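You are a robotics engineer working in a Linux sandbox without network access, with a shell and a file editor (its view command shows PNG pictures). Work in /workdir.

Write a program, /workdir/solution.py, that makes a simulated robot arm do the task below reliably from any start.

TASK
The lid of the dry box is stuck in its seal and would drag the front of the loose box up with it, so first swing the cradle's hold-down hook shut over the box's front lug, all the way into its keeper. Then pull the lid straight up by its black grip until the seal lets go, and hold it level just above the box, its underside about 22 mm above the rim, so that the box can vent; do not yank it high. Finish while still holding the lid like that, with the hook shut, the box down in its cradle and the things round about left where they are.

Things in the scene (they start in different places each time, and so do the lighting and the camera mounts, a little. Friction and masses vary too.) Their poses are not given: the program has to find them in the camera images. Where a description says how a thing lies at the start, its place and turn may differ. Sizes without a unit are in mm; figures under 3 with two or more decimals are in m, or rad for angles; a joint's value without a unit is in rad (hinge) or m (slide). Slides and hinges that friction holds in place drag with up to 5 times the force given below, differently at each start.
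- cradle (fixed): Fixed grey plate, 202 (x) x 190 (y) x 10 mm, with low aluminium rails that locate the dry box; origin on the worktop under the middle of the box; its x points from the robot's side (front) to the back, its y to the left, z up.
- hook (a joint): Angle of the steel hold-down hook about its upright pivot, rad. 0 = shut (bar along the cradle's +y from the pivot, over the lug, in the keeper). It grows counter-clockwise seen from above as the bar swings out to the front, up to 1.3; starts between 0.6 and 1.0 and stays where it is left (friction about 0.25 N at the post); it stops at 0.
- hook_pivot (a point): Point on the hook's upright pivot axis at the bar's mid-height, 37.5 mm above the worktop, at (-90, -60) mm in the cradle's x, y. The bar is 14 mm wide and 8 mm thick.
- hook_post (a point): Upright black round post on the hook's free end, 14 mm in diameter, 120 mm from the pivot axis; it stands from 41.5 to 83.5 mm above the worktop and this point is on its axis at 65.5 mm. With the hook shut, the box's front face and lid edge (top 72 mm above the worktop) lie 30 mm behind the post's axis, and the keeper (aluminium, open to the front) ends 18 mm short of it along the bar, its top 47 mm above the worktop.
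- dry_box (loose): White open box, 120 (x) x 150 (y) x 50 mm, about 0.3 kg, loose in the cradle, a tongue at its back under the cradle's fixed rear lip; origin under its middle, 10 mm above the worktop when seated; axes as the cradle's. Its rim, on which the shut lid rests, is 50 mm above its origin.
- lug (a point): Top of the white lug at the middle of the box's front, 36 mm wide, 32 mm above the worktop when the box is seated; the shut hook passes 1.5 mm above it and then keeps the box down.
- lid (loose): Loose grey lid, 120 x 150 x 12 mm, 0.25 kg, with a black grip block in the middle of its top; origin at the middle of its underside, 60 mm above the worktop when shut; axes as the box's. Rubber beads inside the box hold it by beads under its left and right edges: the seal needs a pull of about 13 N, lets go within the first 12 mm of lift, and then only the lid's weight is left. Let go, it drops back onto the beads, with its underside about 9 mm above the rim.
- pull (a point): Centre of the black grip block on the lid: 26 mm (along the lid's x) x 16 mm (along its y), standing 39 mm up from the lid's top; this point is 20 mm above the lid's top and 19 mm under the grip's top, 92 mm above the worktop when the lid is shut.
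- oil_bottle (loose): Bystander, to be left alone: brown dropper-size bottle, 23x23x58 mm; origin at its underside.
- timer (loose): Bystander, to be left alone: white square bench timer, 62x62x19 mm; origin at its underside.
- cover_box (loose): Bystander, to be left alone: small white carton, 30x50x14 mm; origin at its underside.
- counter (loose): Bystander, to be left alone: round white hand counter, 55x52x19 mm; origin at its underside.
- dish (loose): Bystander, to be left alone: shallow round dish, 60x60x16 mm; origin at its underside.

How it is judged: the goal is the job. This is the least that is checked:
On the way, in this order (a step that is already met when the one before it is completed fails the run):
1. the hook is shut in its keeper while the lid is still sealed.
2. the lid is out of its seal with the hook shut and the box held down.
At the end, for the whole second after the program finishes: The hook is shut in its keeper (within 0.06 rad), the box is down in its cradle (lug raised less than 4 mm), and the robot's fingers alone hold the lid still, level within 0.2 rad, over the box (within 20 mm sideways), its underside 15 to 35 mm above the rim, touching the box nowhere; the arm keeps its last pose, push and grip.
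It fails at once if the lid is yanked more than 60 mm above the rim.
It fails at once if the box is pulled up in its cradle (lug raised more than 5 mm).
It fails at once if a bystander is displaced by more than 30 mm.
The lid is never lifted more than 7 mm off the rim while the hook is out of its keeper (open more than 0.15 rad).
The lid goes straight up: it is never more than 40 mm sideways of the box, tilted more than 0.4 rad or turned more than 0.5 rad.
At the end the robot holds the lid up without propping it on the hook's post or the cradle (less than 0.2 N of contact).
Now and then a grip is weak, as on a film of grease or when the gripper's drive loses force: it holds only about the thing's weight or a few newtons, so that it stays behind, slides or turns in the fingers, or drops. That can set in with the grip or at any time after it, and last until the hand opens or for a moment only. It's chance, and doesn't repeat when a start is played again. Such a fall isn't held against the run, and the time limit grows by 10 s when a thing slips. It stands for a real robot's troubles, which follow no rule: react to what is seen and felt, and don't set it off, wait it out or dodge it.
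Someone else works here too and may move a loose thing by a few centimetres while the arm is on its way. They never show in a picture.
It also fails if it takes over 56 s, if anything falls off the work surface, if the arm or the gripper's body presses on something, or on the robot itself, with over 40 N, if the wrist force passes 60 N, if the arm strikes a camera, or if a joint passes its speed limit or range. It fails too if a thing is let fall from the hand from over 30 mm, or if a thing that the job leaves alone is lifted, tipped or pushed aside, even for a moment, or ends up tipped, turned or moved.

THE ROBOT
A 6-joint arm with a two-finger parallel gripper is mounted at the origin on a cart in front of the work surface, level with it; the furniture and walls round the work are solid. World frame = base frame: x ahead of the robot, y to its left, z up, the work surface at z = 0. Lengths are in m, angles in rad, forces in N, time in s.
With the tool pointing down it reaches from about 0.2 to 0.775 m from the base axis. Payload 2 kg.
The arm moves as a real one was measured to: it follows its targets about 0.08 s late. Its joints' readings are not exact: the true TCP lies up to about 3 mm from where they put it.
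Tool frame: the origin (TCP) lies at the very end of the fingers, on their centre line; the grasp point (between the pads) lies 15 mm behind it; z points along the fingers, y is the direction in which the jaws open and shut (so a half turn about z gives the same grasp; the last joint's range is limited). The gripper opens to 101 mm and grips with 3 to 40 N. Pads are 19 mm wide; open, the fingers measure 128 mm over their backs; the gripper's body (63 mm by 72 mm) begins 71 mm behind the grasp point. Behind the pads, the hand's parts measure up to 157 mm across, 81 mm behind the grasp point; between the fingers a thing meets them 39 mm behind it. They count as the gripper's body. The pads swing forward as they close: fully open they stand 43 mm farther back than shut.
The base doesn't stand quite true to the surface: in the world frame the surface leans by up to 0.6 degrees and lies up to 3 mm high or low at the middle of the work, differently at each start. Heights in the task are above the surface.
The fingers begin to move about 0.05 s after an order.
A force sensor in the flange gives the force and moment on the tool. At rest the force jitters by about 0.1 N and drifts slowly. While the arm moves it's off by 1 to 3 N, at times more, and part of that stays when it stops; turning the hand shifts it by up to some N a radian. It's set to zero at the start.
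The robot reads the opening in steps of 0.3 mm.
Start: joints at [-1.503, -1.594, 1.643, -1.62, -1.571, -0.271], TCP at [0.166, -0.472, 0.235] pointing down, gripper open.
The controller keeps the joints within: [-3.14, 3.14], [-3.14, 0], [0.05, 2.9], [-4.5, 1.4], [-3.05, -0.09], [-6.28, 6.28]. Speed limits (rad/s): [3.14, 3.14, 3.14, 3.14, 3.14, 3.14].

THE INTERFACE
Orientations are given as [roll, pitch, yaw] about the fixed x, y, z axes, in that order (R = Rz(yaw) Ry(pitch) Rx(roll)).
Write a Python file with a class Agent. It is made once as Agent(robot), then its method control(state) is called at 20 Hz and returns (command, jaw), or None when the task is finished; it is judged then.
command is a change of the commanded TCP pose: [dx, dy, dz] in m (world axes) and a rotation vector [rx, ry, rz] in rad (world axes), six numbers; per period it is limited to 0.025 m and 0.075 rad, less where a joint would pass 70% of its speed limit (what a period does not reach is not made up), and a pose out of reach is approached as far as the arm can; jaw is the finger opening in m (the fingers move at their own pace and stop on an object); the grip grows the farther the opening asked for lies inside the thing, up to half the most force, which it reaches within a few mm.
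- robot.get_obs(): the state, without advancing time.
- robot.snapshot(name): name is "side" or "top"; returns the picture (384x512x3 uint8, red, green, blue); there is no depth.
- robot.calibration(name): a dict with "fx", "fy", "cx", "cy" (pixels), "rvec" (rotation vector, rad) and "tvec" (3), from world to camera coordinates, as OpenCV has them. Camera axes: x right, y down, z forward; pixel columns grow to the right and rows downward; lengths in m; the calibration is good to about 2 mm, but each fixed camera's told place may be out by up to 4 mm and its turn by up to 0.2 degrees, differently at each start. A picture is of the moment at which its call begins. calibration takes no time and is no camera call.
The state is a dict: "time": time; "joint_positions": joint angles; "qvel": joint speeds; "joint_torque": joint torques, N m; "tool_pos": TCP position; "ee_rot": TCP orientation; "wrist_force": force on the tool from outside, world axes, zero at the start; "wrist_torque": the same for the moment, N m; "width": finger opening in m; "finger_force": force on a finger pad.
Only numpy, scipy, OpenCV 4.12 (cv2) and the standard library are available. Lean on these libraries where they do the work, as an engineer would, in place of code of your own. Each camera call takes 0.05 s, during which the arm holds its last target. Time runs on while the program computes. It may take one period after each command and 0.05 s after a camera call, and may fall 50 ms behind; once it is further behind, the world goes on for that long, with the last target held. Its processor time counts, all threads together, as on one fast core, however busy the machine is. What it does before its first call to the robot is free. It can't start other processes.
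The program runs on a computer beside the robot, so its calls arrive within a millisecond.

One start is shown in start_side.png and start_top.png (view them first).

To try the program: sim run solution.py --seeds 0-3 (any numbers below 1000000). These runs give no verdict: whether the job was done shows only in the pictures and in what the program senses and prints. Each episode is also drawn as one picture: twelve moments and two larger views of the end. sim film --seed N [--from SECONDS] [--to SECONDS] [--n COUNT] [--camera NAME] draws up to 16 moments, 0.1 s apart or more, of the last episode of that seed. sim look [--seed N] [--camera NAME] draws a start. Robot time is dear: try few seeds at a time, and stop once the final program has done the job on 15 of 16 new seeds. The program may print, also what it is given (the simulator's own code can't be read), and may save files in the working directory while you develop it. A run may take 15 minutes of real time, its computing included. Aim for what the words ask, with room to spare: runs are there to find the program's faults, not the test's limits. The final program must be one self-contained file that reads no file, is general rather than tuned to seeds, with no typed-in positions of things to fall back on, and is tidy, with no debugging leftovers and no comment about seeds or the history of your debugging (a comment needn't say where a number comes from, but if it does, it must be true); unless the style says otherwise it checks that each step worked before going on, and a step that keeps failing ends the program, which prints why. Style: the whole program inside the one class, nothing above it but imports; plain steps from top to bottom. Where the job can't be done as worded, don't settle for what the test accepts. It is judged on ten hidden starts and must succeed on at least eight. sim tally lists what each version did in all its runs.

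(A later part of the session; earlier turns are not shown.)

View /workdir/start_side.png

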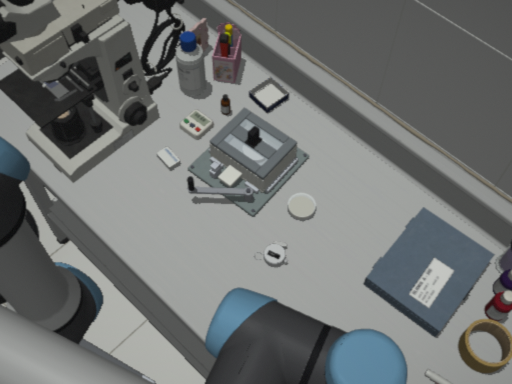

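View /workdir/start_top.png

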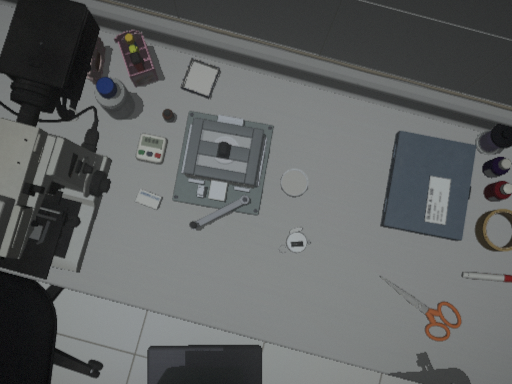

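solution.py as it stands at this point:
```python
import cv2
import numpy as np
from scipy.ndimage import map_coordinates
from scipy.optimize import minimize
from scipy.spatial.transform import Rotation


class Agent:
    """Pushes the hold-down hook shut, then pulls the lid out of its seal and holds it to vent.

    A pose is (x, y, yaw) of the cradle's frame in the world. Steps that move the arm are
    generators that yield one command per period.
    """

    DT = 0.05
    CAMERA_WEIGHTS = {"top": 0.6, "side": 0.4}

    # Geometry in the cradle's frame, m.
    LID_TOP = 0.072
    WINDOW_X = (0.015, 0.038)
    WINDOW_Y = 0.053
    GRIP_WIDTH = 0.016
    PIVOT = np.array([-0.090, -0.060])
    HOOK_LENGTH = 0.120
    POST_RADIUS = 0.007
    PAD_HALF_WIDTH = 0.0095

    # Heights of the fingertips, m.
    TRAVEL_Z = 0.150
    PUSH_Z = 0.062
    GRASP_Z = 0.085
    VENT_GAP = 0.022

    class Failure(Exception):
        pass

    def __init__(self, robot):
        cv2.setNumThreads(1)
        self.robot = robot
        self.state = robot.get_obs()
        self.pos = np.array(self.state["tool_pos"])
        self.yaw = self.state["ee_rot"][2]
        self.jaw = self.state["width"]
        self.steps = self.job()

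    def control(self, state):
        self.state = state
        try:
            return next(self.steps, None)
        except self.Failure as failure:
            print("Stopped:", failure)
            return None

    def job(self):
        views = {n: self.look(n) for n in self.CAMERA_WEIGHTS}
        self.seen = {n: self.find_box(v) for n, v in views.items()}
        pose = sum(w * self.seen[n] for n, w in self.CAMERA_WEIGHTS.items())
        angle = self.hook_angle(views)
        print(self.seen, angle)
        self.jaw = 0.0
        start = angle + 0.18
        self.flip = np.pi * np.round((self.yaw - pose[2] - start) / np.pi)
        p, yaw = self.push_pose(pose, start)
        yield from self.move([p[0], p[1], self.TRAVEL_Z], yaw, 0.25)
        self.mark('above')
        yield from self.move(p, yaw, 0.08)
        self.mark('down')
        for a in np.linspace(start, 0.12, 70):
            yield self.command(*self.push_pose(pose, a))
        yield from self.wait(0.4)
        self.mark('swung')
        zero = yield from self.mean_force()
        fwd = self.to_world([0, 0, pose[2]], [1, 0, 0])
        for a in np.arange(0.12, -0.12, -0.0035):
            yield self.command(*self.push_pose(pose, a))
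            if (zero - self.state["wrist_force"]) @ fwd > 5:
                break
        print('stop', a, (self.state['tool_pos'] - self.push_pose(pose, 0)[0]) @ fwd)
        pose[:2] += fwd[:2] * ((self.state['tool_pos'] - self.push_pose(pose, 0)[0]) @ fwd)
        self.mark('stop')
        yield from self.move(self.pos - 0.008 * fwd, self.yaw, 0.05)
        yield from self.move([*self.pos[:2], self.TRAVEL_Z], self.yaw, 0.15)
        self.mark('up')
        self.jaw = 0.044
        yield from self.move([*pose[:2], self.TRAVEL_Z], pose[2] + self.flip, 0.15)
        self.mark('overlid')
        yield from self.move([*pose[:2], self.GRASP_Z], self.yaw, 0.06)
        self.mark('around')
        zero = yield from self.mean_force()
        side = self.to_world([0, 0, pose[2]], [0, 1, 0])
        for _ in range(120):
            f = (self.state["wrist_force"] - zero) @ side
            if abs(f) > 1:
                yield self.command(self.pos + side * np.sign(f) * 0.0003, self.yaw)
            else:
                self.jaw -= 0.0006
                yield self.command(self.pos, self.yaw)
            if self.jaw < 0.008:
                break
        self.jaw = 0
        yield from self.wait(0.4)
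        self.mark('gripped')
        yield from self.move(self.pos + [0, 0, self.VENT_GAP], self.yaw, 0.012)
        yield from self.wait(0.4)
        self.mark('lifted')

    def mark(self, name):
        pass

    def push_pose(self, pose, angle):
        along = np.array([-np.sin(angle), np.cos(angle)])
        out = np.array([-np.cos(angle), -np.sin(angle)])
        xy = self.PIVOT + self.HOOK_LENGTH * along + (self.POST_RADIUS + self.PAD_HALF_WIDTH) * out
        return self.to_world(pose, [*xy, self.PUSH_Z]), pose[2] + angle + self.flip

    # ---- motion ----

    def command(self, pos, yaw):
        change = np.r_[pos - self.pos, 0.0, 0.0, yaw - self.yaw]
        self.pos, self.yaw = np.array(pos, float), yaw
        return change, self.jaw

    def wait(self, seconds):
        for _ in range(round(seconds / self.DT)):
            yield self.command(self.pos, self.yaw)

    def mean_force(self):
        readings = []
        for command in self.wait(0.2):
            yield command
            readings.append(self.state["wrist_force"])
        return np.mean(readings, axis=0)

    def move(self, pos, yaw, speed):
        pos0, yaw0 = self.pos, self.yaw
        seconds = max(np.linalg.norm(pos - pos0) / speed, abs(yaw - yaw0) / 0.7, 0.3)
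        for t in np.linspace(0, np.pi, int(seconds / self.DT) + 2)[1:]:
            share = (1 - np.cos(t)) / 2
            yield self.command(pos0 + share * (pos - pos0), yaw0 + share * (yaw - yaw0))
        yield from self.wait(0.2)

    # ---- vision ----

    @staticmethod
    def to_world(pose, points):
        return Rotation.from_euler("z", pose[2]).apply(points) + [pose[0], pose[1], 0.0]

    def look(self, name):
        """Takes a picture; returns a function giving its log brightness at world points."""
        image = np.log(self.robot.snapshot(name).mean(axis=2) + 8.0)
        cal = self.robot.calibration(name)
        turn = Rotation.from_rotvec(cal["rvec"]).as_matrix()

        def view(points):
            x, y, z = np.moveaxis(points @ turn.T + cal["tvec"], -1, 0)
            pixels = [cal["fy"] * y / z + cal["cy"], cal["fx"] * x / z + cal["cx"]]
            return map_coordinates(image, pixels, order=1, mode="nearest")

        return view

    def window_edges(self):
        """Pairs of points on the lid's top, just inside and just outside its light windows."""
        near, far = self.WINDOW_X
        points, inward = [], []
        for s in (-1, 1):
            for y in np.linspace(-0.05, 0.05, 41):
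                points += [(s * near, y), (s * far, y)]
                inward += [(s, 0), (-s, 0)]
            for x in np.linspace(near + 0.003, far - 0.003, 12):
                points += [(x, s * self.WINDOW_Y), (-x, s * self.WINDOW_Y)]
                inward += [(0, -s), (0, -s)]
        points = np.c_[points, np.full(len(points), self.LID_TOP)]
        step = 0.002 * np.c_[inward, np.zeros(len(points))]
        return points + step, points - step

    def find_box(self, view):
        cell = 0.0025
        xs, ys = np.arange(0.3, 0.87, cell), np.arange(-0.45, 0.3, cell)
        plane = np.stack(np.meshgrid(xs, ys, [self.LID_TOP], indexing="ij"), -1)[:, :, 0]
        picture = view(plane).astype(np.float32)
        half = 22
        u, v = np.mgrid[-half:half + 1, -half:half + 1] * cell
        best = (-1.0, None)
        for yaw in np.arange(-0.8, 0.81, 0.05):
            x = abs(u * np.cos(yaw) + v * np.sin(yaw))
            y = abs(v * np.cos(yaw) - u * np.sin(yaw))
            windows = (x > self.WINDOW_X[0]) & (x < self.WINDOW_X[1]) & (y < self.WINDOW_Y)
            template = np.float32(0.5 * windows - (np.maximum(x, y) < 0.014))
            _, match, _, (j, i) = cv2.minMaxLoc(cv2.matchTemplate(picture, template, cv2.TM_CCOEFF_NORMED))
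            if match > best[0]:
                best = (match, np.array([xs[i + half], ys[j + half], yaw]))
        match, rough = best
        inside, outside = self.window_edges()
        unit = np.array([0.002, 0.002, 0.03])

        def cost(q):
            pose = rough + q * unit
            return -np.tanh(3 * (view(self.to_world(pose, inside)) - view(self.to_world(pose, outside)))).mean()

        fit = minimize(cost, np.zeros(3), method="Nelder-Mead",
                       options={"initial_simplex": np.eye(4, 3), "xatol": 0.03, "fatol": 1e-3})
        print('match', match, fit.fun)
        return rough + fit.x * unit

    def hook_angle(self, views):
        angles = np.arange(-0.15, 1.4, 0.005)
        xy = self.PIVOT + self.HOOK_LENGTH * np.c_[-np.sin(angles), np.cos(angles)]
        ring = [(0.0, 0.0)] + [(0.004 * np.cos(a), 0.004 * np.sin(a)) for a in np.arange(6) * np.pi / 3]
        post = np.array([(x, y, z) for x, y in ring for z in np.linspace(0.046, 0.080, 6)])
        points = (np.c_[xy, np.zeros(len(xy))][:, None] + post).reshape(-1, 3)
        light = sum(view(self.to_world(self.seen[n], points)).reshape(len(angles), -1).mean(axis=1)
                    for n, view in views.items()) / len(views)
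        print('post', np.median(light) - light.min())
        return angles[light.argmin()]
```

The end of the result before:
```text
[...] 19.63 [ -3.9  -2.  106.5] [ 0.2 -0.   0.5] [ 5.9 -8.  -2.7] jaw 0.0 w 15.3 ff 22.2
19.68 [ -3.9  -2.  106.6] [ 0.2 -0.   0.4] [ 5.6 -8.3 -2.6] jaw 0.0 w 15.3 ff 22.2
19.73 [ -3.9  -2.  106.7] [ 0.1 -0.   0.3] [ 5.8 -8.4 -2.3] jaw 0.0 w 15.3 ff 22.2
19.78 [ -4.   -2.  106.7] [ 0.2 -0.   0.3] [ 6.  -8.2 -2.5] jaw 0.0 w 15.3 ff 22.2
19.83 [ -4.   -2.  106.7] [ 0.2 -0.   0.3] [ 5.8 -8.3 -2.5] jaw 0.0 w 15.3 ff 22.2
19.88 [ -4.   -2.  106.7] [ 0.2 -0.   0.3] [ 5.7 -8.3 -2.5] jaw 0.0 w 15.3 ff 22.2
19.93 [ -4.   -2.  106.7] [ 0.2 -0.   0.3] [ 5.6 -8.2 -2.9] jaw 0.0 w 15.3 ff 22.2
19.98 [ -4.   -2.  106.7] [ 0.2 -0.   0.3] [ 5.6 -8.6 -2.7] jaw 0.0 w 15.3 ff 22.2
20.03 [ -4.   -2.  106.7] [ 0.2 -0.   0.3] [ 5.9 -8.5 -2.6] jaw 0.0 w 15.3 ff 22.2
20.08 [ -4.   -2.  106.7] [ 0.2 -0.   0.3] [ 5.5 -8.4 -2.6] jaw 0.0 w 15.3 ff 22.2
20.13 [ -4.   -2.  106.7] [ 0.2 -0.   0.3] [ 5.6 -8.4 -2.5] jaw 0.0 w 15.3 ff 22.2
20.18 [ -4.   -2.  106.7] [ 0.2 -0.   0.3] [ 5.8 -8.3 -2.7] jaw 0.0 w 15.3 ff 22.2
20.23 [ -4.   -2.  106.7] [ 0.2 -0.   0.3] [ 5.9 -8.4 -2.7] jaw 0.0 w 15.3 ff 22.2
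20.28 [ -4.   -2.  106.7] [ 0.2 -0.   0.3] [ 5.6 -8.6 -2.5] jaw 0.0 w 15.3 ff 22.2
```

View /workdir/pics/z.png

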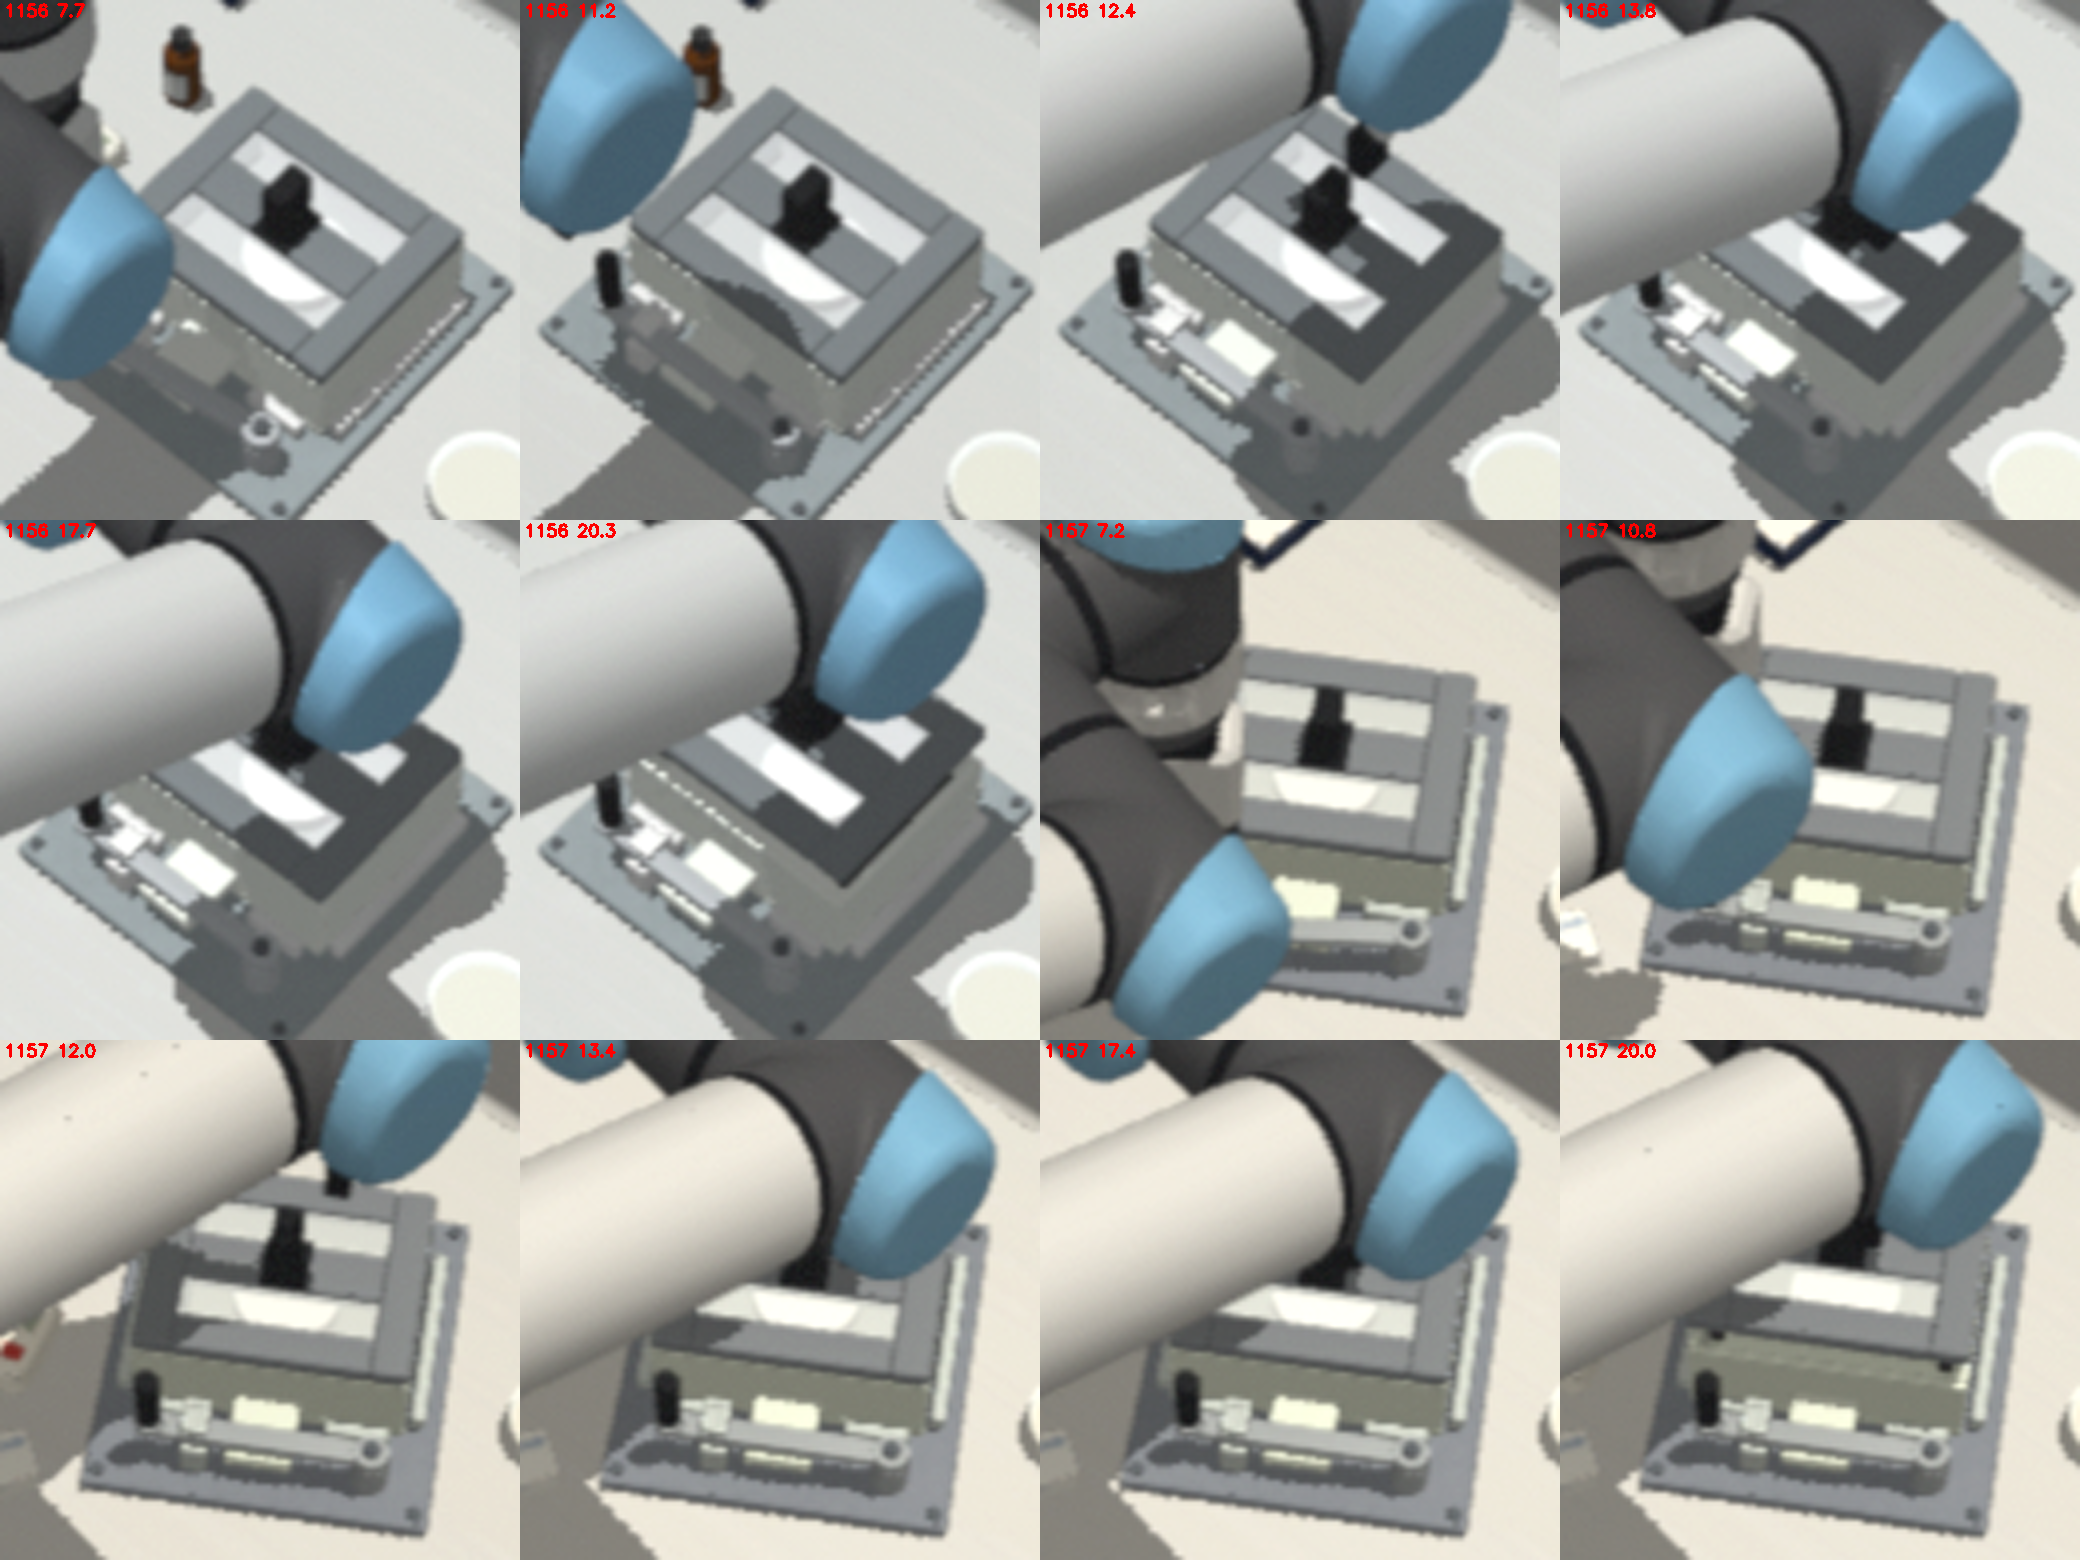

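```bash
cd /workdir; cat > solution.py <<'E'
import cv2
import numpy as np
from scipy.ndimage import map_coordinates
from scipy.optimize import minimize
from scipy.spatial.transform import Rotation


class Agent:
    """Pushes the hold-down hook shut, then pulls the lid out of its seal and holds it to vent.

    A pose is (x, y, yaw) in the world. Steps that take time are generators that yield one
    command per period. The cameras place things to some millimetres; touch does the rest.
    """

    DT = 0.05
    UP = np.array([0.0, 0.0, 1.0])
    CAMERA_WEIGHTS = {"top": 0.6, "side": 0.4}

    # Geometry in the cradle's frame, m.
    LID_TOP = 0.072
    LID_HALF = (0.060, 0.075)
    WINDOW_X = (0.015, 0.038)
    WINDOW_Y = 0.053
    GRIP_WIDTH = 0.016
    PIVOT = np.array([-0.090, -0.060])
    HOOK_LENGTH = 0.120
    POST_RADIUS = 0.007
    PAD_HALF_WIDTH = 0.0095

    # Heights of the fingertips, m.
    TRAVEL_Z = 0.150
    OVER_POST_Z = 0.095
    PUSH_Z = 0.062
    OVER_GRIP_Z = 0.120
    GRASP_Z = 0.085

    # Gaps between the lid's underside and the rim, m.
    BEAD_GAP = 0.009
    VENT_GAP = 0.022

    OPEN_JAW = 0.046
    SHUT_ANGLE = 0.04

    class Failure(Exception):
        """A step did not work and trying again will not help."""

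    def __init__(self, robot):
        cv2.setNumThreads(1)
        self.robot = robot
        self.state = robot.get_obs()
        self.pos = np.array(self.state["tool_pos"])
        self.yaw = self.state["ee_rot"][2]
        self.jaw = self.state["width"]
        self.steps = self.job()

    def control(self, state):
        self.state = state
        try:
            return next(self.steps, None)
        except self.Failure as failure:
            print("Stopped:", failure)
            return None

    # ---------------------------------------------------------------- the job

    def job(self):
        # 1. Find the cradle and the hook. At the start the arm is clear of both cameras.
        lookout = self.pos
        views = self.look_with_both()
        cradle = self.find_box(views)
        angle = self.hook_angle(views, cradle)

        # 2. Push the hook to its stop, then stand back and see that it is shut.
        for _ in range(3):
            correction = yield from self.push_hook(self.fuse(cradle), angle)
            yield from self.move(lookout, speed=0.25)
            views = self.look_with_both()
            angle = self.hook_angle(views, cradle)
            print(f"Hook seen at {angle:.3f} rad.")
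            if correction is not None and angle < self.SHUT_ANGLE:
                break
        else:
            raise self.Failure("the hook does not go into its keeper")

        # 3. Bring the open hand over the lid's grip.
        box = self.find_box(views)
        grip = self.fuse(box) + correction
        self.jaw = self.OPEN_JAW
        yield from self.move([*grip[:2], self.TRAVEL_Z], self.nearest_yaw(grip[2]), speed=0.25)
        yield from self.move([*grip[:2], self.OVER_GRIP_Z], speed=0.08)

        # 4. Grip, pull and check. If the lid has slipped, set it down and take it afresh.
        gap = 0.0
        for _ in range(4):
            if not (yield from self.creep(self.GRASP_Z + gap, speed=0.03, max_force=10.0)):
                raise self.Failure("the fingers are blocked on their way down to the grip")
            yield from self.close_on_grip(grip[2])
            if not (yield from self.creep(self.pos[2] + self.VENT_GAP - gap, speed=0.012, max_force=38.0)):
                raise self.Failure("the lid does not come out of its seal")
            if (yield from self.lid_is_venting(box["side"])):
                print("Done: the hook is shut and the lid is held above the box.")
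                return
            gap = yield from self.set_lid_down(box["side"])
        raise self.Failure("the lid keeps slipping in the fingers")

    def push_hook(self, cradle, angle):
        """Sweeps the shut fingers along the post's arc until they feel the stop.

        Returns the correction that the stop's place gives to the cameras' pose of the cradle,
        or None if no stop was felt.
        """
        start, near_stop = max(angle, 0.0) + 0.18, 0.13
        shut_yaw = self.nearest_yaw(cradle[2] + start) - start
        inward = self.to_world([0.0, 0.0, cradle[2]], [1.0, 0.0, 0.0])

        def behind_post(a):
            along, out = np.array([-np.sin(a), np.cos(a)]), np.array([-np.cos(a), -np.sin(a)])
            xy = self.PIVOT + self.HOOK_LENGTH * along + (self.POST_RADIUS + self.PAD_HALF_WIDTH) * out
            return self.to_world(cradle, [*xy, self.PUSH_Z])

        self.jaw = 0.0
        xy = behind_post(start)[:2]
        yield from self.move([*xy, self.TRAVEL_Z], shut_yaw + start, speed=0.2)
        yield from self.move([*xy, self.OVER_POST_Z], speed=0.1)
        if not (yield from self.creep(self.PUSH_Z, speed=0.03, max_force=10.0)):
            raise self.Failure("the fingers are blocked on their way down beside the hook's post")

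        zero = yield from self.mean_force()
        for a in np.arange(start, near_stop, -0.012):
            yield self.command(behind_post(a), shut_yaw + a)
            if np.linalg.norm(self.state["wrist_force"] - zero) > 20.0:
                break
        yield from self.wait(0.2)

        # Turning the hand shifts the force reading, so the slow last part takes a new zero.
        correction = None
        if np.linalg.norm(self.state["wrist_force"] - zero) < 20.0:
            zero = yield from self.mean_force()
            for a in np.arange(near_stop, -0.13, -0.003):
                yield self.command(behind_post(a), shut_yaw + a)
                if (zero - self.state["wrist_force"]) @ inward > 5.0:
                    correction = inward * ((self.state["tool_pos"] - behind_post(0.0)) @ inward)
                    break

        backward = self.to_world([0.0, 0.0, cradle[2] + a], [-0.008, 0.0, 0.0])
        yield from self.move(self.pos + backward, speed=0.05)
        yield from self.move([*self.pos[:2], self.TRAVEL_Z], speed=0.15)
        return correction

    def close_on_grip(self, yaw):
        """Closes slowly and gives way to the finger that touches first, so the box is not shoved."""
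        sideways = self.to_world([0.0, 0.0, yaw], [0.0, 1.0, 0.0])
        zero = yield from self.mean_force()
        for _ in range(140):
            push = (self.state["wrist_force"] - zero) @ sideways
            if abs(push) > 1.0:
                yield self.command(self.pos + 0.0003 * np.sign(push) * sideways)
            else:
                self.jaw -= 0.0007
                yield self.command(self.pos)
            if self.jaw < self.GRIP_WIDTH - 0.003:
                break
        self.jaw = 0.0
        yield from self.wait(0.3)
        if abs(self.state["width"] - self.GRIP_WIDTH) > 0.004:
            raise self.Failure(f"the fingers shut to {self.state['width'] * 1000:.0f} mm, not on the grip")

    def lid_is_venting(self, box):
        """Whether the lid is firmly held, level, at its height, and not sinking."""
        first_gap, _ = self.lid_gap_and_tilt(box)
        yield from self.wait(0.4)
        gap, tilt = self.lid_gap_and_tilt(box)
        squeeze = self.state["finger_force"]
        print(f"Lid seen {gap * 1000:.1f} mm above the rim, tilted {tilt:.2f} rad; grip {squeeze:.0f} N.")
        return (abs(gap - self.VENT_GAP) < 0.004 and abs(gap - first_gap) < 0.0015
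                and tilt < 0.12 and squeeze > 10.0)

    def set_lid_down(self, box):
        """Lowers the lid to the beads, lets go, and returns the gap at which it rests."""
        gap, _ = self.lid_gap_and_tilt(box)
        if gap > self.BEAD_GAP:
            yield from self.creep(self.pos[2] - (gap - self.BEAD_GAP), speed=0.015, max_force=5.0)
        self.jaw = self.GRIP_WIDTH + 0.016
        yield from self.wait(0.6)
        gap, _ = self.lid_gap_and_tilt(box)
        return np.clip(gap, 0.0, self.BEAD_GAP + 0.002)

    # ---------------------------------------------------------------- motion

    def command(self, pos, yaw=None):
        """The command that takes the arm's target to pos and yaw, pointing down."""
        yaw = self.yaw if yaw is None else yaw
        change = np.r_[pos - self.pos, 0.0, 0.0, yaw - self.yaw]
        self.pos, self.yaw = np.array(pos, float), yaw
        return change, self.jaw

    def nearest_yaw(self, yaw):
        """The same grasp, with the least turn of the hand."""
        return yaw + np.pi * np.round((self.yaw - yaw) / np.pi)

    def wait(self, seconds):
        for _ in range(round(seconds / self.DT)):
            yield self.command(self.pos)

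    def mean_force(self):
        readings = []
        for command in self.wait(0.2):
            yield command
            readings.append(self.state["wrist_force"])
        return np.mean(readings, axis=0)

    def move(self, pos, yaw=None, speed=0.1):
        """A smooth straight move through free space."""
        start, start_yaw = self.pos, self.yaw
        way, turn = pos - start, 0.0 if yaw is None else yaw - start_yaw
        seconds = max(np.linalg.norm(way) / speed, abs(turn) / 0.5, 0.3)
        for t in np.linspace(0.0, np.pi, int(seconds / self.DT) + 2)[1:]:
            share = (1.0 - np.cos(t)) / 2.0
            yield self.command(start + share * way, start_yaw + share * turn)
        yield from self.wait(0.2)
        if np.linalg.norm(self.state["tool_pos"] - self.pos) > 0.004:
            raise self.Failure(f"the arm does not reach {np.round(self.pos, 3)}")

    def creep(self, z, speed, max_force):
        """Moves straight up or down to z. Stops and returns False if that takes too much force."""
        zero = self.state["wrist_force"][2]
        direction = np.sign(z - self.pos[2])
        count = int(abs(z - self.pos[2]) / (speed * self.DT)) + 2
        for height in np.r_[np.linspace(self.pos[2], z, count)[1:], [z] * 4]:
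            yield self.command(np.array([*self.pos[:2], height]))
            if direction * (zero - self.state["wrist_force"][2]) > max_force:
                yield self.command(np.array([*self.pos[:2], self.state["tool_pos"][2]]))
                return False
        return True

    # ---------------------------------------------------------------- vision

    @staticmethod
    def to_world(pose, points):
        return Rotation.from_euler("z", pose[2]).apply(points) + [pose[0], pose[1], 0.0]

    def fuse(self, poses):
        return sum(weight * poses[name] for name, weight in self.CAMERA_WEIGHTS.items())

    def look(self, name):
        """Takes a picture and returns a function that gives its log brightness at world points."""
        image = np.log(self.robot.snapshot(name).mean(axis=2) + 8.0)
        cal = self.robot.calibration(name)
        turn = Rotation.from_rotvec(cal["rvec"]).as_matrix()

        def view(points):
            x, y, z = np.moveaxis(points @ turn.T + cal["tvec"], -1, 0)
            pixels = [cal["fy"] * y / z + cal["cy"], cal["fx"] * x / z + cal["cx"]]
            return map_coordinates(image, pixels, order=1, mode="nearest")

        return view

    def look_with_both(self):
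        return {name: self.look(name) for name in self.CAMERA_WEIGHTS}

    def window_edges(self):
        """Points of the lid's top just inside, and just outside, its two light windows."""
        near, far = self.WINDOW_X
        points, inward = [], []
        for s in (-1, 1):
            for y in np.linspace(-0.05, 0.05, 41):
                points += [(s * near, y, 0), (s * far, y, 0)]
                inward += [(s, 0, 0), (-s, 0, 0)]
            for x in np.linspace(near + 0.003, far - 0.003, 12):
                points += [(x, s * self.WINDOW_Y, 0), (-x, s * self.WINDOW_Y, 0)]
                inward += [(0, -s, 0), (0, -s, 0)]
        step = 0.002 * np.array(inward)
        return np.stack([points + step, points - step])

    @staticmethod
    def edge_score(view, pairs):
        """How clearly the first point of each pair is lighter than the second, from -1 to 1."""
        inside, outside = view(pairs.reshape(-1, 3)).reshape(2, -1)
        return np.tanh(3.0 * (inside - outside)).mean()

    @staticmethod
    def maximise(score, start, steps):
        """Refines the parameters from start; steps gives their scales."""
        n = len(start)
        fit = minimize(lambda q: -score(start + q * steps), np.zeros(n), method="Nelder-Mead",
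                       options={"initial_simplex": np.eye(n + 1, n), "xatol": 0.03, "fatol": 1e-3})
        return start + fit.x * steps, -fit.fun

    def find_box(self, views):
        """The pose of the shut box as each camera has it, found by its lid's windows and grip."""
        cell, half = 0.0025, 22
        xs, ys = np.arange(0.25, 0.87, cell), np.arange(-0.5, 0.35, cell)
        plane = np.stack(np.meshgrid(xs, ys, [self.LID_TOP], indexing="ij"), axis=-1)[:, :, 0]
        u, v = np.mgrid[-half:half + 1, -half:half + 1] * cell
        edges = self.window_edges().reshape(-1, 3) + self.LID_TOP * self.UP
        poses = {}
        for name, view in views.items():
            picture = np.float32(view(plane))
            matches = []
            for yaw in np.arange(-0.9, 0.91, 0.05):
                x = abs(u * np.cos(yaw) + v * np.sin(yaw))
                y = abs(v * np.cos(yaw) - u * np.sin(yaw))
                windows = (x > self.WINDOW_X[0]) & (x < self.WINDOW_X[1]) & (y < self.WINDOW_Y)
                template = np.float32(0.5 * windows - (np.maximum(x, y) < 0.014))
                _, match, _, (j, i) = cv2.minMaxLoc(cv2.matchTemplate(picture, template, cv2.TM_CCOEFF_NORMED))
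                matches.append((match, xs[i + half], ys[j + half], yaw))
            poses[name], score = self.maximise(lambda pose: self.edge_score(view, self.to_world(pose, edges)),
                                               np.array(max(matches)[1:]), [0.002, 0.002, 0.03])
            if score < 0.2:
                raise self.Failure(f"the {name} camera does not find the lid")
        apart = poses["top"] - poses["side"]
        if np.linalg.norm(apart[:2]) > 0.025 or abs(apart[2]) > 0.06:
            raise self.Failure("the cameras disagree on where the lid is")
        return poses

    def hook_angle(self, views, cradle):
        """The angle along the hook's arc at which both cameras see the black post."""
        angles = np.arange(-0.15, 1.4, 0.005)
        arc = self.PIVOT + self.HOOK_LENGTH * np.c_[-np.sin(angles), np.cos(angles)]
        post = np.array([(0.004 * np.cos(a), 0.004 * np.sin(a), z)
                         for a in np.arange(6) * np.pi / 3 for z in np.linspace(0.046, 0.080, 6)])
        points = (np.c_[arc, np.zeros(len(arc))][:, None] + post).reshape(-1, 3)
        light = np.mean([view(self.to_world(cradle[name], points)).reshape(len(arc), -1)
                         for name, view in views.items()], axis=(0, 2))
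        if np.median(light) - light.min() < 0.25:
            raise self.Failure("the hook's post is not to be seen")
        return angles[light.argmin()]

    def lid_gap_and_tilt(self, box):
        """The lid's gap above the rim and its tilt, from the windows that show under the arm.

        box is the side camera's own pose of the shut box, so that camera's errors cancel.
        """
        view = self.look("side")
        edges = self.window_edges().reshape(-1, 3)

        def score(lid):
            gap, shift, roll, pitch = lid
            points = Rotation.from_rotvec([roll, pitch, 0.0]).apply(edges) + [0.0, shift, self.LID_TOP + gap]
            return self.edge_score(view, self.to_world(box, points))

        start = max((np.array([gap, 0.0, 0.0, 0.0]) for gap in np.arange(-0.004, 0.036, 0.001)), key=score)
        (gap, _, roll, pitch), best = self.maximise(score, start, [0.002, 0.001, 0.04, 0.04])
        self.dbg = (start[0], gap, _, roll, pitch, best)
        return gap, np.hypot(roll, pitch)
E
cat > wrap.txt <<'E'

import pickle, os
_A = Agent
class Agent(_A):
    def __init__(s, robot):
        s.log=[]; s.marks=[]; s.pics=[]
        class R:
            get_obs=staticmethod(robot.get_obs); calibration=staticmethod(robot.calibration)
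            @staticmethod
            def snapshot(n):
                im=robot.snapshot(n); s.pics.append((s.state['time'],n,im,robot.calibration(n))); return im
        super().__init__(R)
    def find_box(s,v):
        s.seen=super().find_box(v); return s.seen
    def push_hook(s,c,a):
        r=yield from super().push_hook(c,a); print('cradle',c.round(3),'angle %.2f'%a,'corr',None if r is None else (r*1e3).round(1)); return r
    def close_on_grip(s,y):
        p=s.pos; s.marks.append(('close',s.state['time']))
        yield from super().close_on_grip(y); print('centred',((s.pos-p)*1e3).round(1)); s.marks.append(('pull',s.state['time']))
        s.lid_gap_and_tilt(s.seen['side'])
    def lid_gap_and_tilt(s,b):
        r=super().lid_gap_and_tilt(b); print('   t %.1f'%s.state['time'],np.round(getattr(s,'dbg',r),4)); return r
    def control(s,st):
        r=super().control(st)
        s.log.append(dict(st,cmd=s.pos.copy(),jaw=s.jaw,yaw=s.yaw))
        if r is None:
            fn='runs/%d.pkl'%os.getpid(); print(fn)
            pickle.dump(dict(log=s.log,marks=s.marks,pics=s.pics,seen=getattr(s,'seen',None)),open(fn,'wb'))
        return r
E
cat solution.py wrap.txt > dev.py; sim run dev.py --seeds 4-11
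```

```text
seed 4: ran (33.08 s, 0.43 s of it while the program computed)
  peaks (forces smoothed over 0.04 s; joint_speed as a share of its limit): {'wrist_N': 17.29, 'joint_speed': 0.45}
  printed:
    cradle [ 0.65  -0.187 -0.254] angle 0.97 corr [ 3.4 -0.9  0. ]
    Hook seen at -0.005 rad.
    centred [0. 0. 0.]
       t 23.9 [ 0.001   0.0045 -0.001  -0.1371 -0.3114  0.2902]
       t 26.0 [ 1.800e-02  1.700e-02 -2.000e-04 -2.030e-02  2.680e-02  3.569e-01]
       t 26.5 [ 0.018   0.0172 -0.     -0.0137  0.0187  0.356 ]
    Lid seen 17.2 mm above the rim, tilted 0.02 rad; grip 21 N.
       t 26.5 [ 0.018   0.0162 -0.0006 -0.0477  0.031   0.3571]
       t 27.8 [ 0.011   0.0111 -0.0012 -0.0231  0.018   0.3378]
    centred [0. 0. 0.]
       t 30.1 [ 1.200e-02  1.600e-02  1.000e-04  1.960e-02 -1.618e-01  2.747e-01]
       t 31.3 [ 2.100e-02  2.040e-02 -3.000e-04 -3.190e-02  4.820e-02  3.118e-01]
       t 31.7 [ 2.100e-02  2.040e-02 -3.000e-04 -2.550e-02  5.010e-02  3.103e-01]
    Lid seen 20.4 mm above the rim, tilted 0.06 rad; grip 18 N.
    Done: the hook is shut and the lid is held above the box.
    runs/1240.pkl
seed 5: ran (26.61 s, 0.46 s of it while the program computed)
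  peaks (forces smoothed over 0.04 s; joint_speed as a share of its limit): {'wrist_N': 17.4, 'joint_speed': 0.45}
  printed:
    cradle [ 0.615 -0.177 -0.132] angle 0.80 corr [ 1.  -0.1  0. ]
    Hook seen at -0.005 rad.
    centred [-0.1 -0.6  0. ]
       t 22.6 [ 0.     -0.0005  0.0005  0.0078  0.0538  0.3142]
       t 24.7 [ 0.022   0.0206  0.0006 -0.0089  0.025   0.3513]
       t 25.2 [ 0.022   0.0201  0.0007 -0.021   0.0381  0.3518]
    Lid seen 20.1 mm above the rim, tilted 0.04 rad; grip 21 N.
    Done: the hook is shut and the lid is held above the box.
    runs/1241.pkl
seed 6: ran (26.77 s, 0.38 s of it while the program computed)
  peaks (forces smoothed over 0.04 s; joint_speed as a share of its limit): {'wrist_N': 18.96, 'joint_speed': 0.44}
  printed:
    cradle [ 0.607 -0.069 -0.076] angle 0.77 corr [-2.7  0.2 -0. ]
    Hook seen at 0.000 rad.
    centred [-0.  -0.3  0. ]
       t 22.8 [ 0.001  -0.0005  0.001  -0.0244  0.0191  0.3694]
       t 24.9 [ 0.022   0.0201  0.002  -0.0297  0.0314  0.3994]
       t 25.4 [ 0.022   0.0202  0.002  -0.0265  0.0303  0.399 ]
    Lid seen 20.2 mm above the rim, tilted 0.04 rad; grip 22 N.
    Done: the hook is shut and the lid is held above the box.
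    runs/1246.pkl
seed 7: ran (26.63 s, 0.43 s of it while the program computed)
  peaks (forces smoothed over 0.04 s; joint_speed as a share of its limit): {'wrist_N': 18.97, 'joint_speed': 0.48}
  printed:
    cradle [ 0.599 -0.077 -0.165] angle 0.60 corr [-0.7  0.1 -0. ]
    Hook seen at 0.000 rad.
    centred [-0.3 -1.8  0. ]
       t 22.6 [ 0.001   0.0008  0.0011  0.019  -0.0356  0.6254]
       t 24.8 [ 0.022   0.0215  0.0015  0.0164 -0.0137  0.588 ]
       t 25.2 [ 0.022   0.0214  0.0015  0.0172 -0.0139  0.5887]
    Lid seen 21.4 mm above the rim, tilted 0.02 rad; grip 22 N.
    Done: the hook is shut and the lid is held above the box.
    runs/1245.pkl
seed 8: ran (26.96 s, 0.36 s of it while the program computed)
  peaks (forces smoothed over 0.04 s; joint_speed as a share of its limit): {'wrist_N': 16.1, 'joint_speed': 0.41}
  printed:
    cradle [ 0.623 -0.045  0.17 ] angle 0.66 corr [0.9 0.2 0. ]
    Hook seen at -0.005 rad.
    centred [-0.2  0.9  0. ]
       t 23.0 [ 0.001   0.0006 -0.0035 -0.0567 -0.0195  0.3358]
       t 25.1 [ 0.021   0.0206 -0.0028 -0.047   0.0221  0.425 ]
       t 25.6 [ 0.021   0.0206 -0.0028 -0.0401  0.0317  0.4247]
    Lid seen 20.6 mm above the rim, tilted 0.05 rad; grip 21 N.
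    Done: the hook is shut and the lid is held above the box.
    runs/1279.pkl
seed 9: ran (26.27 s, 0.42 s of it while the program computed)
  peaks (forces smoothed over 0.04 s; joint_speed as a share of its limit): {'wrist_N': 16.3, 'joint_speed': 0.4}
  printed:
    cradle [ 0.61  -0.119  0.167] angle 0.80 corr [-1.9 -0.3 -0. ]
    Hook seen at 0.005 rad.
    centred [ 0.1 -0.9  0. ]
       t 22.2 [ 0.001   0.0019  0.0031 -0.0355 -0.0563  0.3311]
       t 24.4 [ 0.022   0.0189  0.0029 -0.025   0.0969  0.3675]
       t 24.8 [ 0.022   0.0184  0.0029 -0.02    0.1111  0.3669]
    Lid seen 18.4 mm above the rim, tilted 0.11 rad; grip 21 N.
    Done: the hook is shut and the lid is held above the box.
    runs/1282.pkl
seed 10: ran (28.15 s, 0.3 s of it while the program computed)
  peaks (forces smoothed over 0.04 s; joint_speed as a share of its limit): {'wrist_N': 17.64, 'joint_speed': 0.43}
  printed:
    cradle [ 0.659 -0.118 -0.214] angle 0.93 corr [ 0.5 -0.1  0. ]
    Hook seen at -0.005 rad.
    centred [-0.4 -2.1  0. ]
       t 24.2 [ 0.001  -0.0013  0.0024 -0.03    0.0659  0.3186]
       t 26.4 [ 0.021   0.0203  0.0024 -0.0232  0.0442  0.3986]
       t 26.8 [ 0.021   0.0202  0.0026 -0.0211  0.0438  0.3999]
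    Lid seen 20.2 mm above the rim, tilted 0.05 rad; grip 22 N.
    Done: the hook is shut and the lid is held above the box.
    runs/1285.pkl
seed 11: ran (31.92 s, 0.32 s of it while the program computed)
  peaks (forces smoothed over 0.04 s; joint_speed as a share of its limit): {'wrist_N': 18.06, 'joint_speed': 0.43}
  printed:
    cradle [ 0.571 -0.147 -0.282] angle 0.63 corr [ 2.7 -0.8  0. ]
    Hook seen at -0.010 rad.
    centred [0. 0. 0.]
       t 22.6 [ 0.000e+00 -3.000e-04 -1.100e-03 -3.040e-02 -2.800e-03  3.838e-01]
       t 24.8 [ 0.019   0.0173 -0.001  -0.0627  0.0229  0.418 ]
       t 25.2 [ 0.018   0.0173 -0.001  -0.062   0.022   0.4177]
    Lid seen 17.3 mm above the rim, tilted 0.07 rad; grip 22 N.
       t 25.2 [ 0.018   0.0174 -0.001  -0.0602  0.0171  0.418 ]
       t 26.6 [ 0.012   0.0118 -0.0011 -0.032  -0.0135  0.408 ]
    centred [0. 0. 0.]
       t 28.9 [ 0.012   0.0112 -0.0012 -0.0563  0.0029  0.3921]
       t 30.1 [ 0.022   0.0217 -0.0009 -0.0357  0.0011  0.4036]
       t 30.5 [ 2.200e-02  2.180e-02 -7.000e-04 -2.960e-02 -4.000e-04  4.037e-01]
    Lid seen 21.8 mm above the rim, tilted 0.03 rad; grip 18 N.
    Done: the hook is shut and the lid is held above the box.
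    runs/1289.pkl
seed 4 drawn, picture: /workdir/pics/film_22_4.png
seed 5 drawn, picture: /workdir/pics/film_22_5.png
seed 6 drawn, picture: /workdir/pics/film_22_6.png
seed 7 drawn, picture: /workdir/pics/film_22_7.png
seed 8 drawn, picture: /workdir/pics/film_22_8.png
seed 9 drawn, picture: /workdir/pics/film_22_9.png
seed 10 drawn, picture: /workdir/pics/film_22_10.png
seed 11 drawn, picture: /workdir/pics/film_22_11.png
8 run
```

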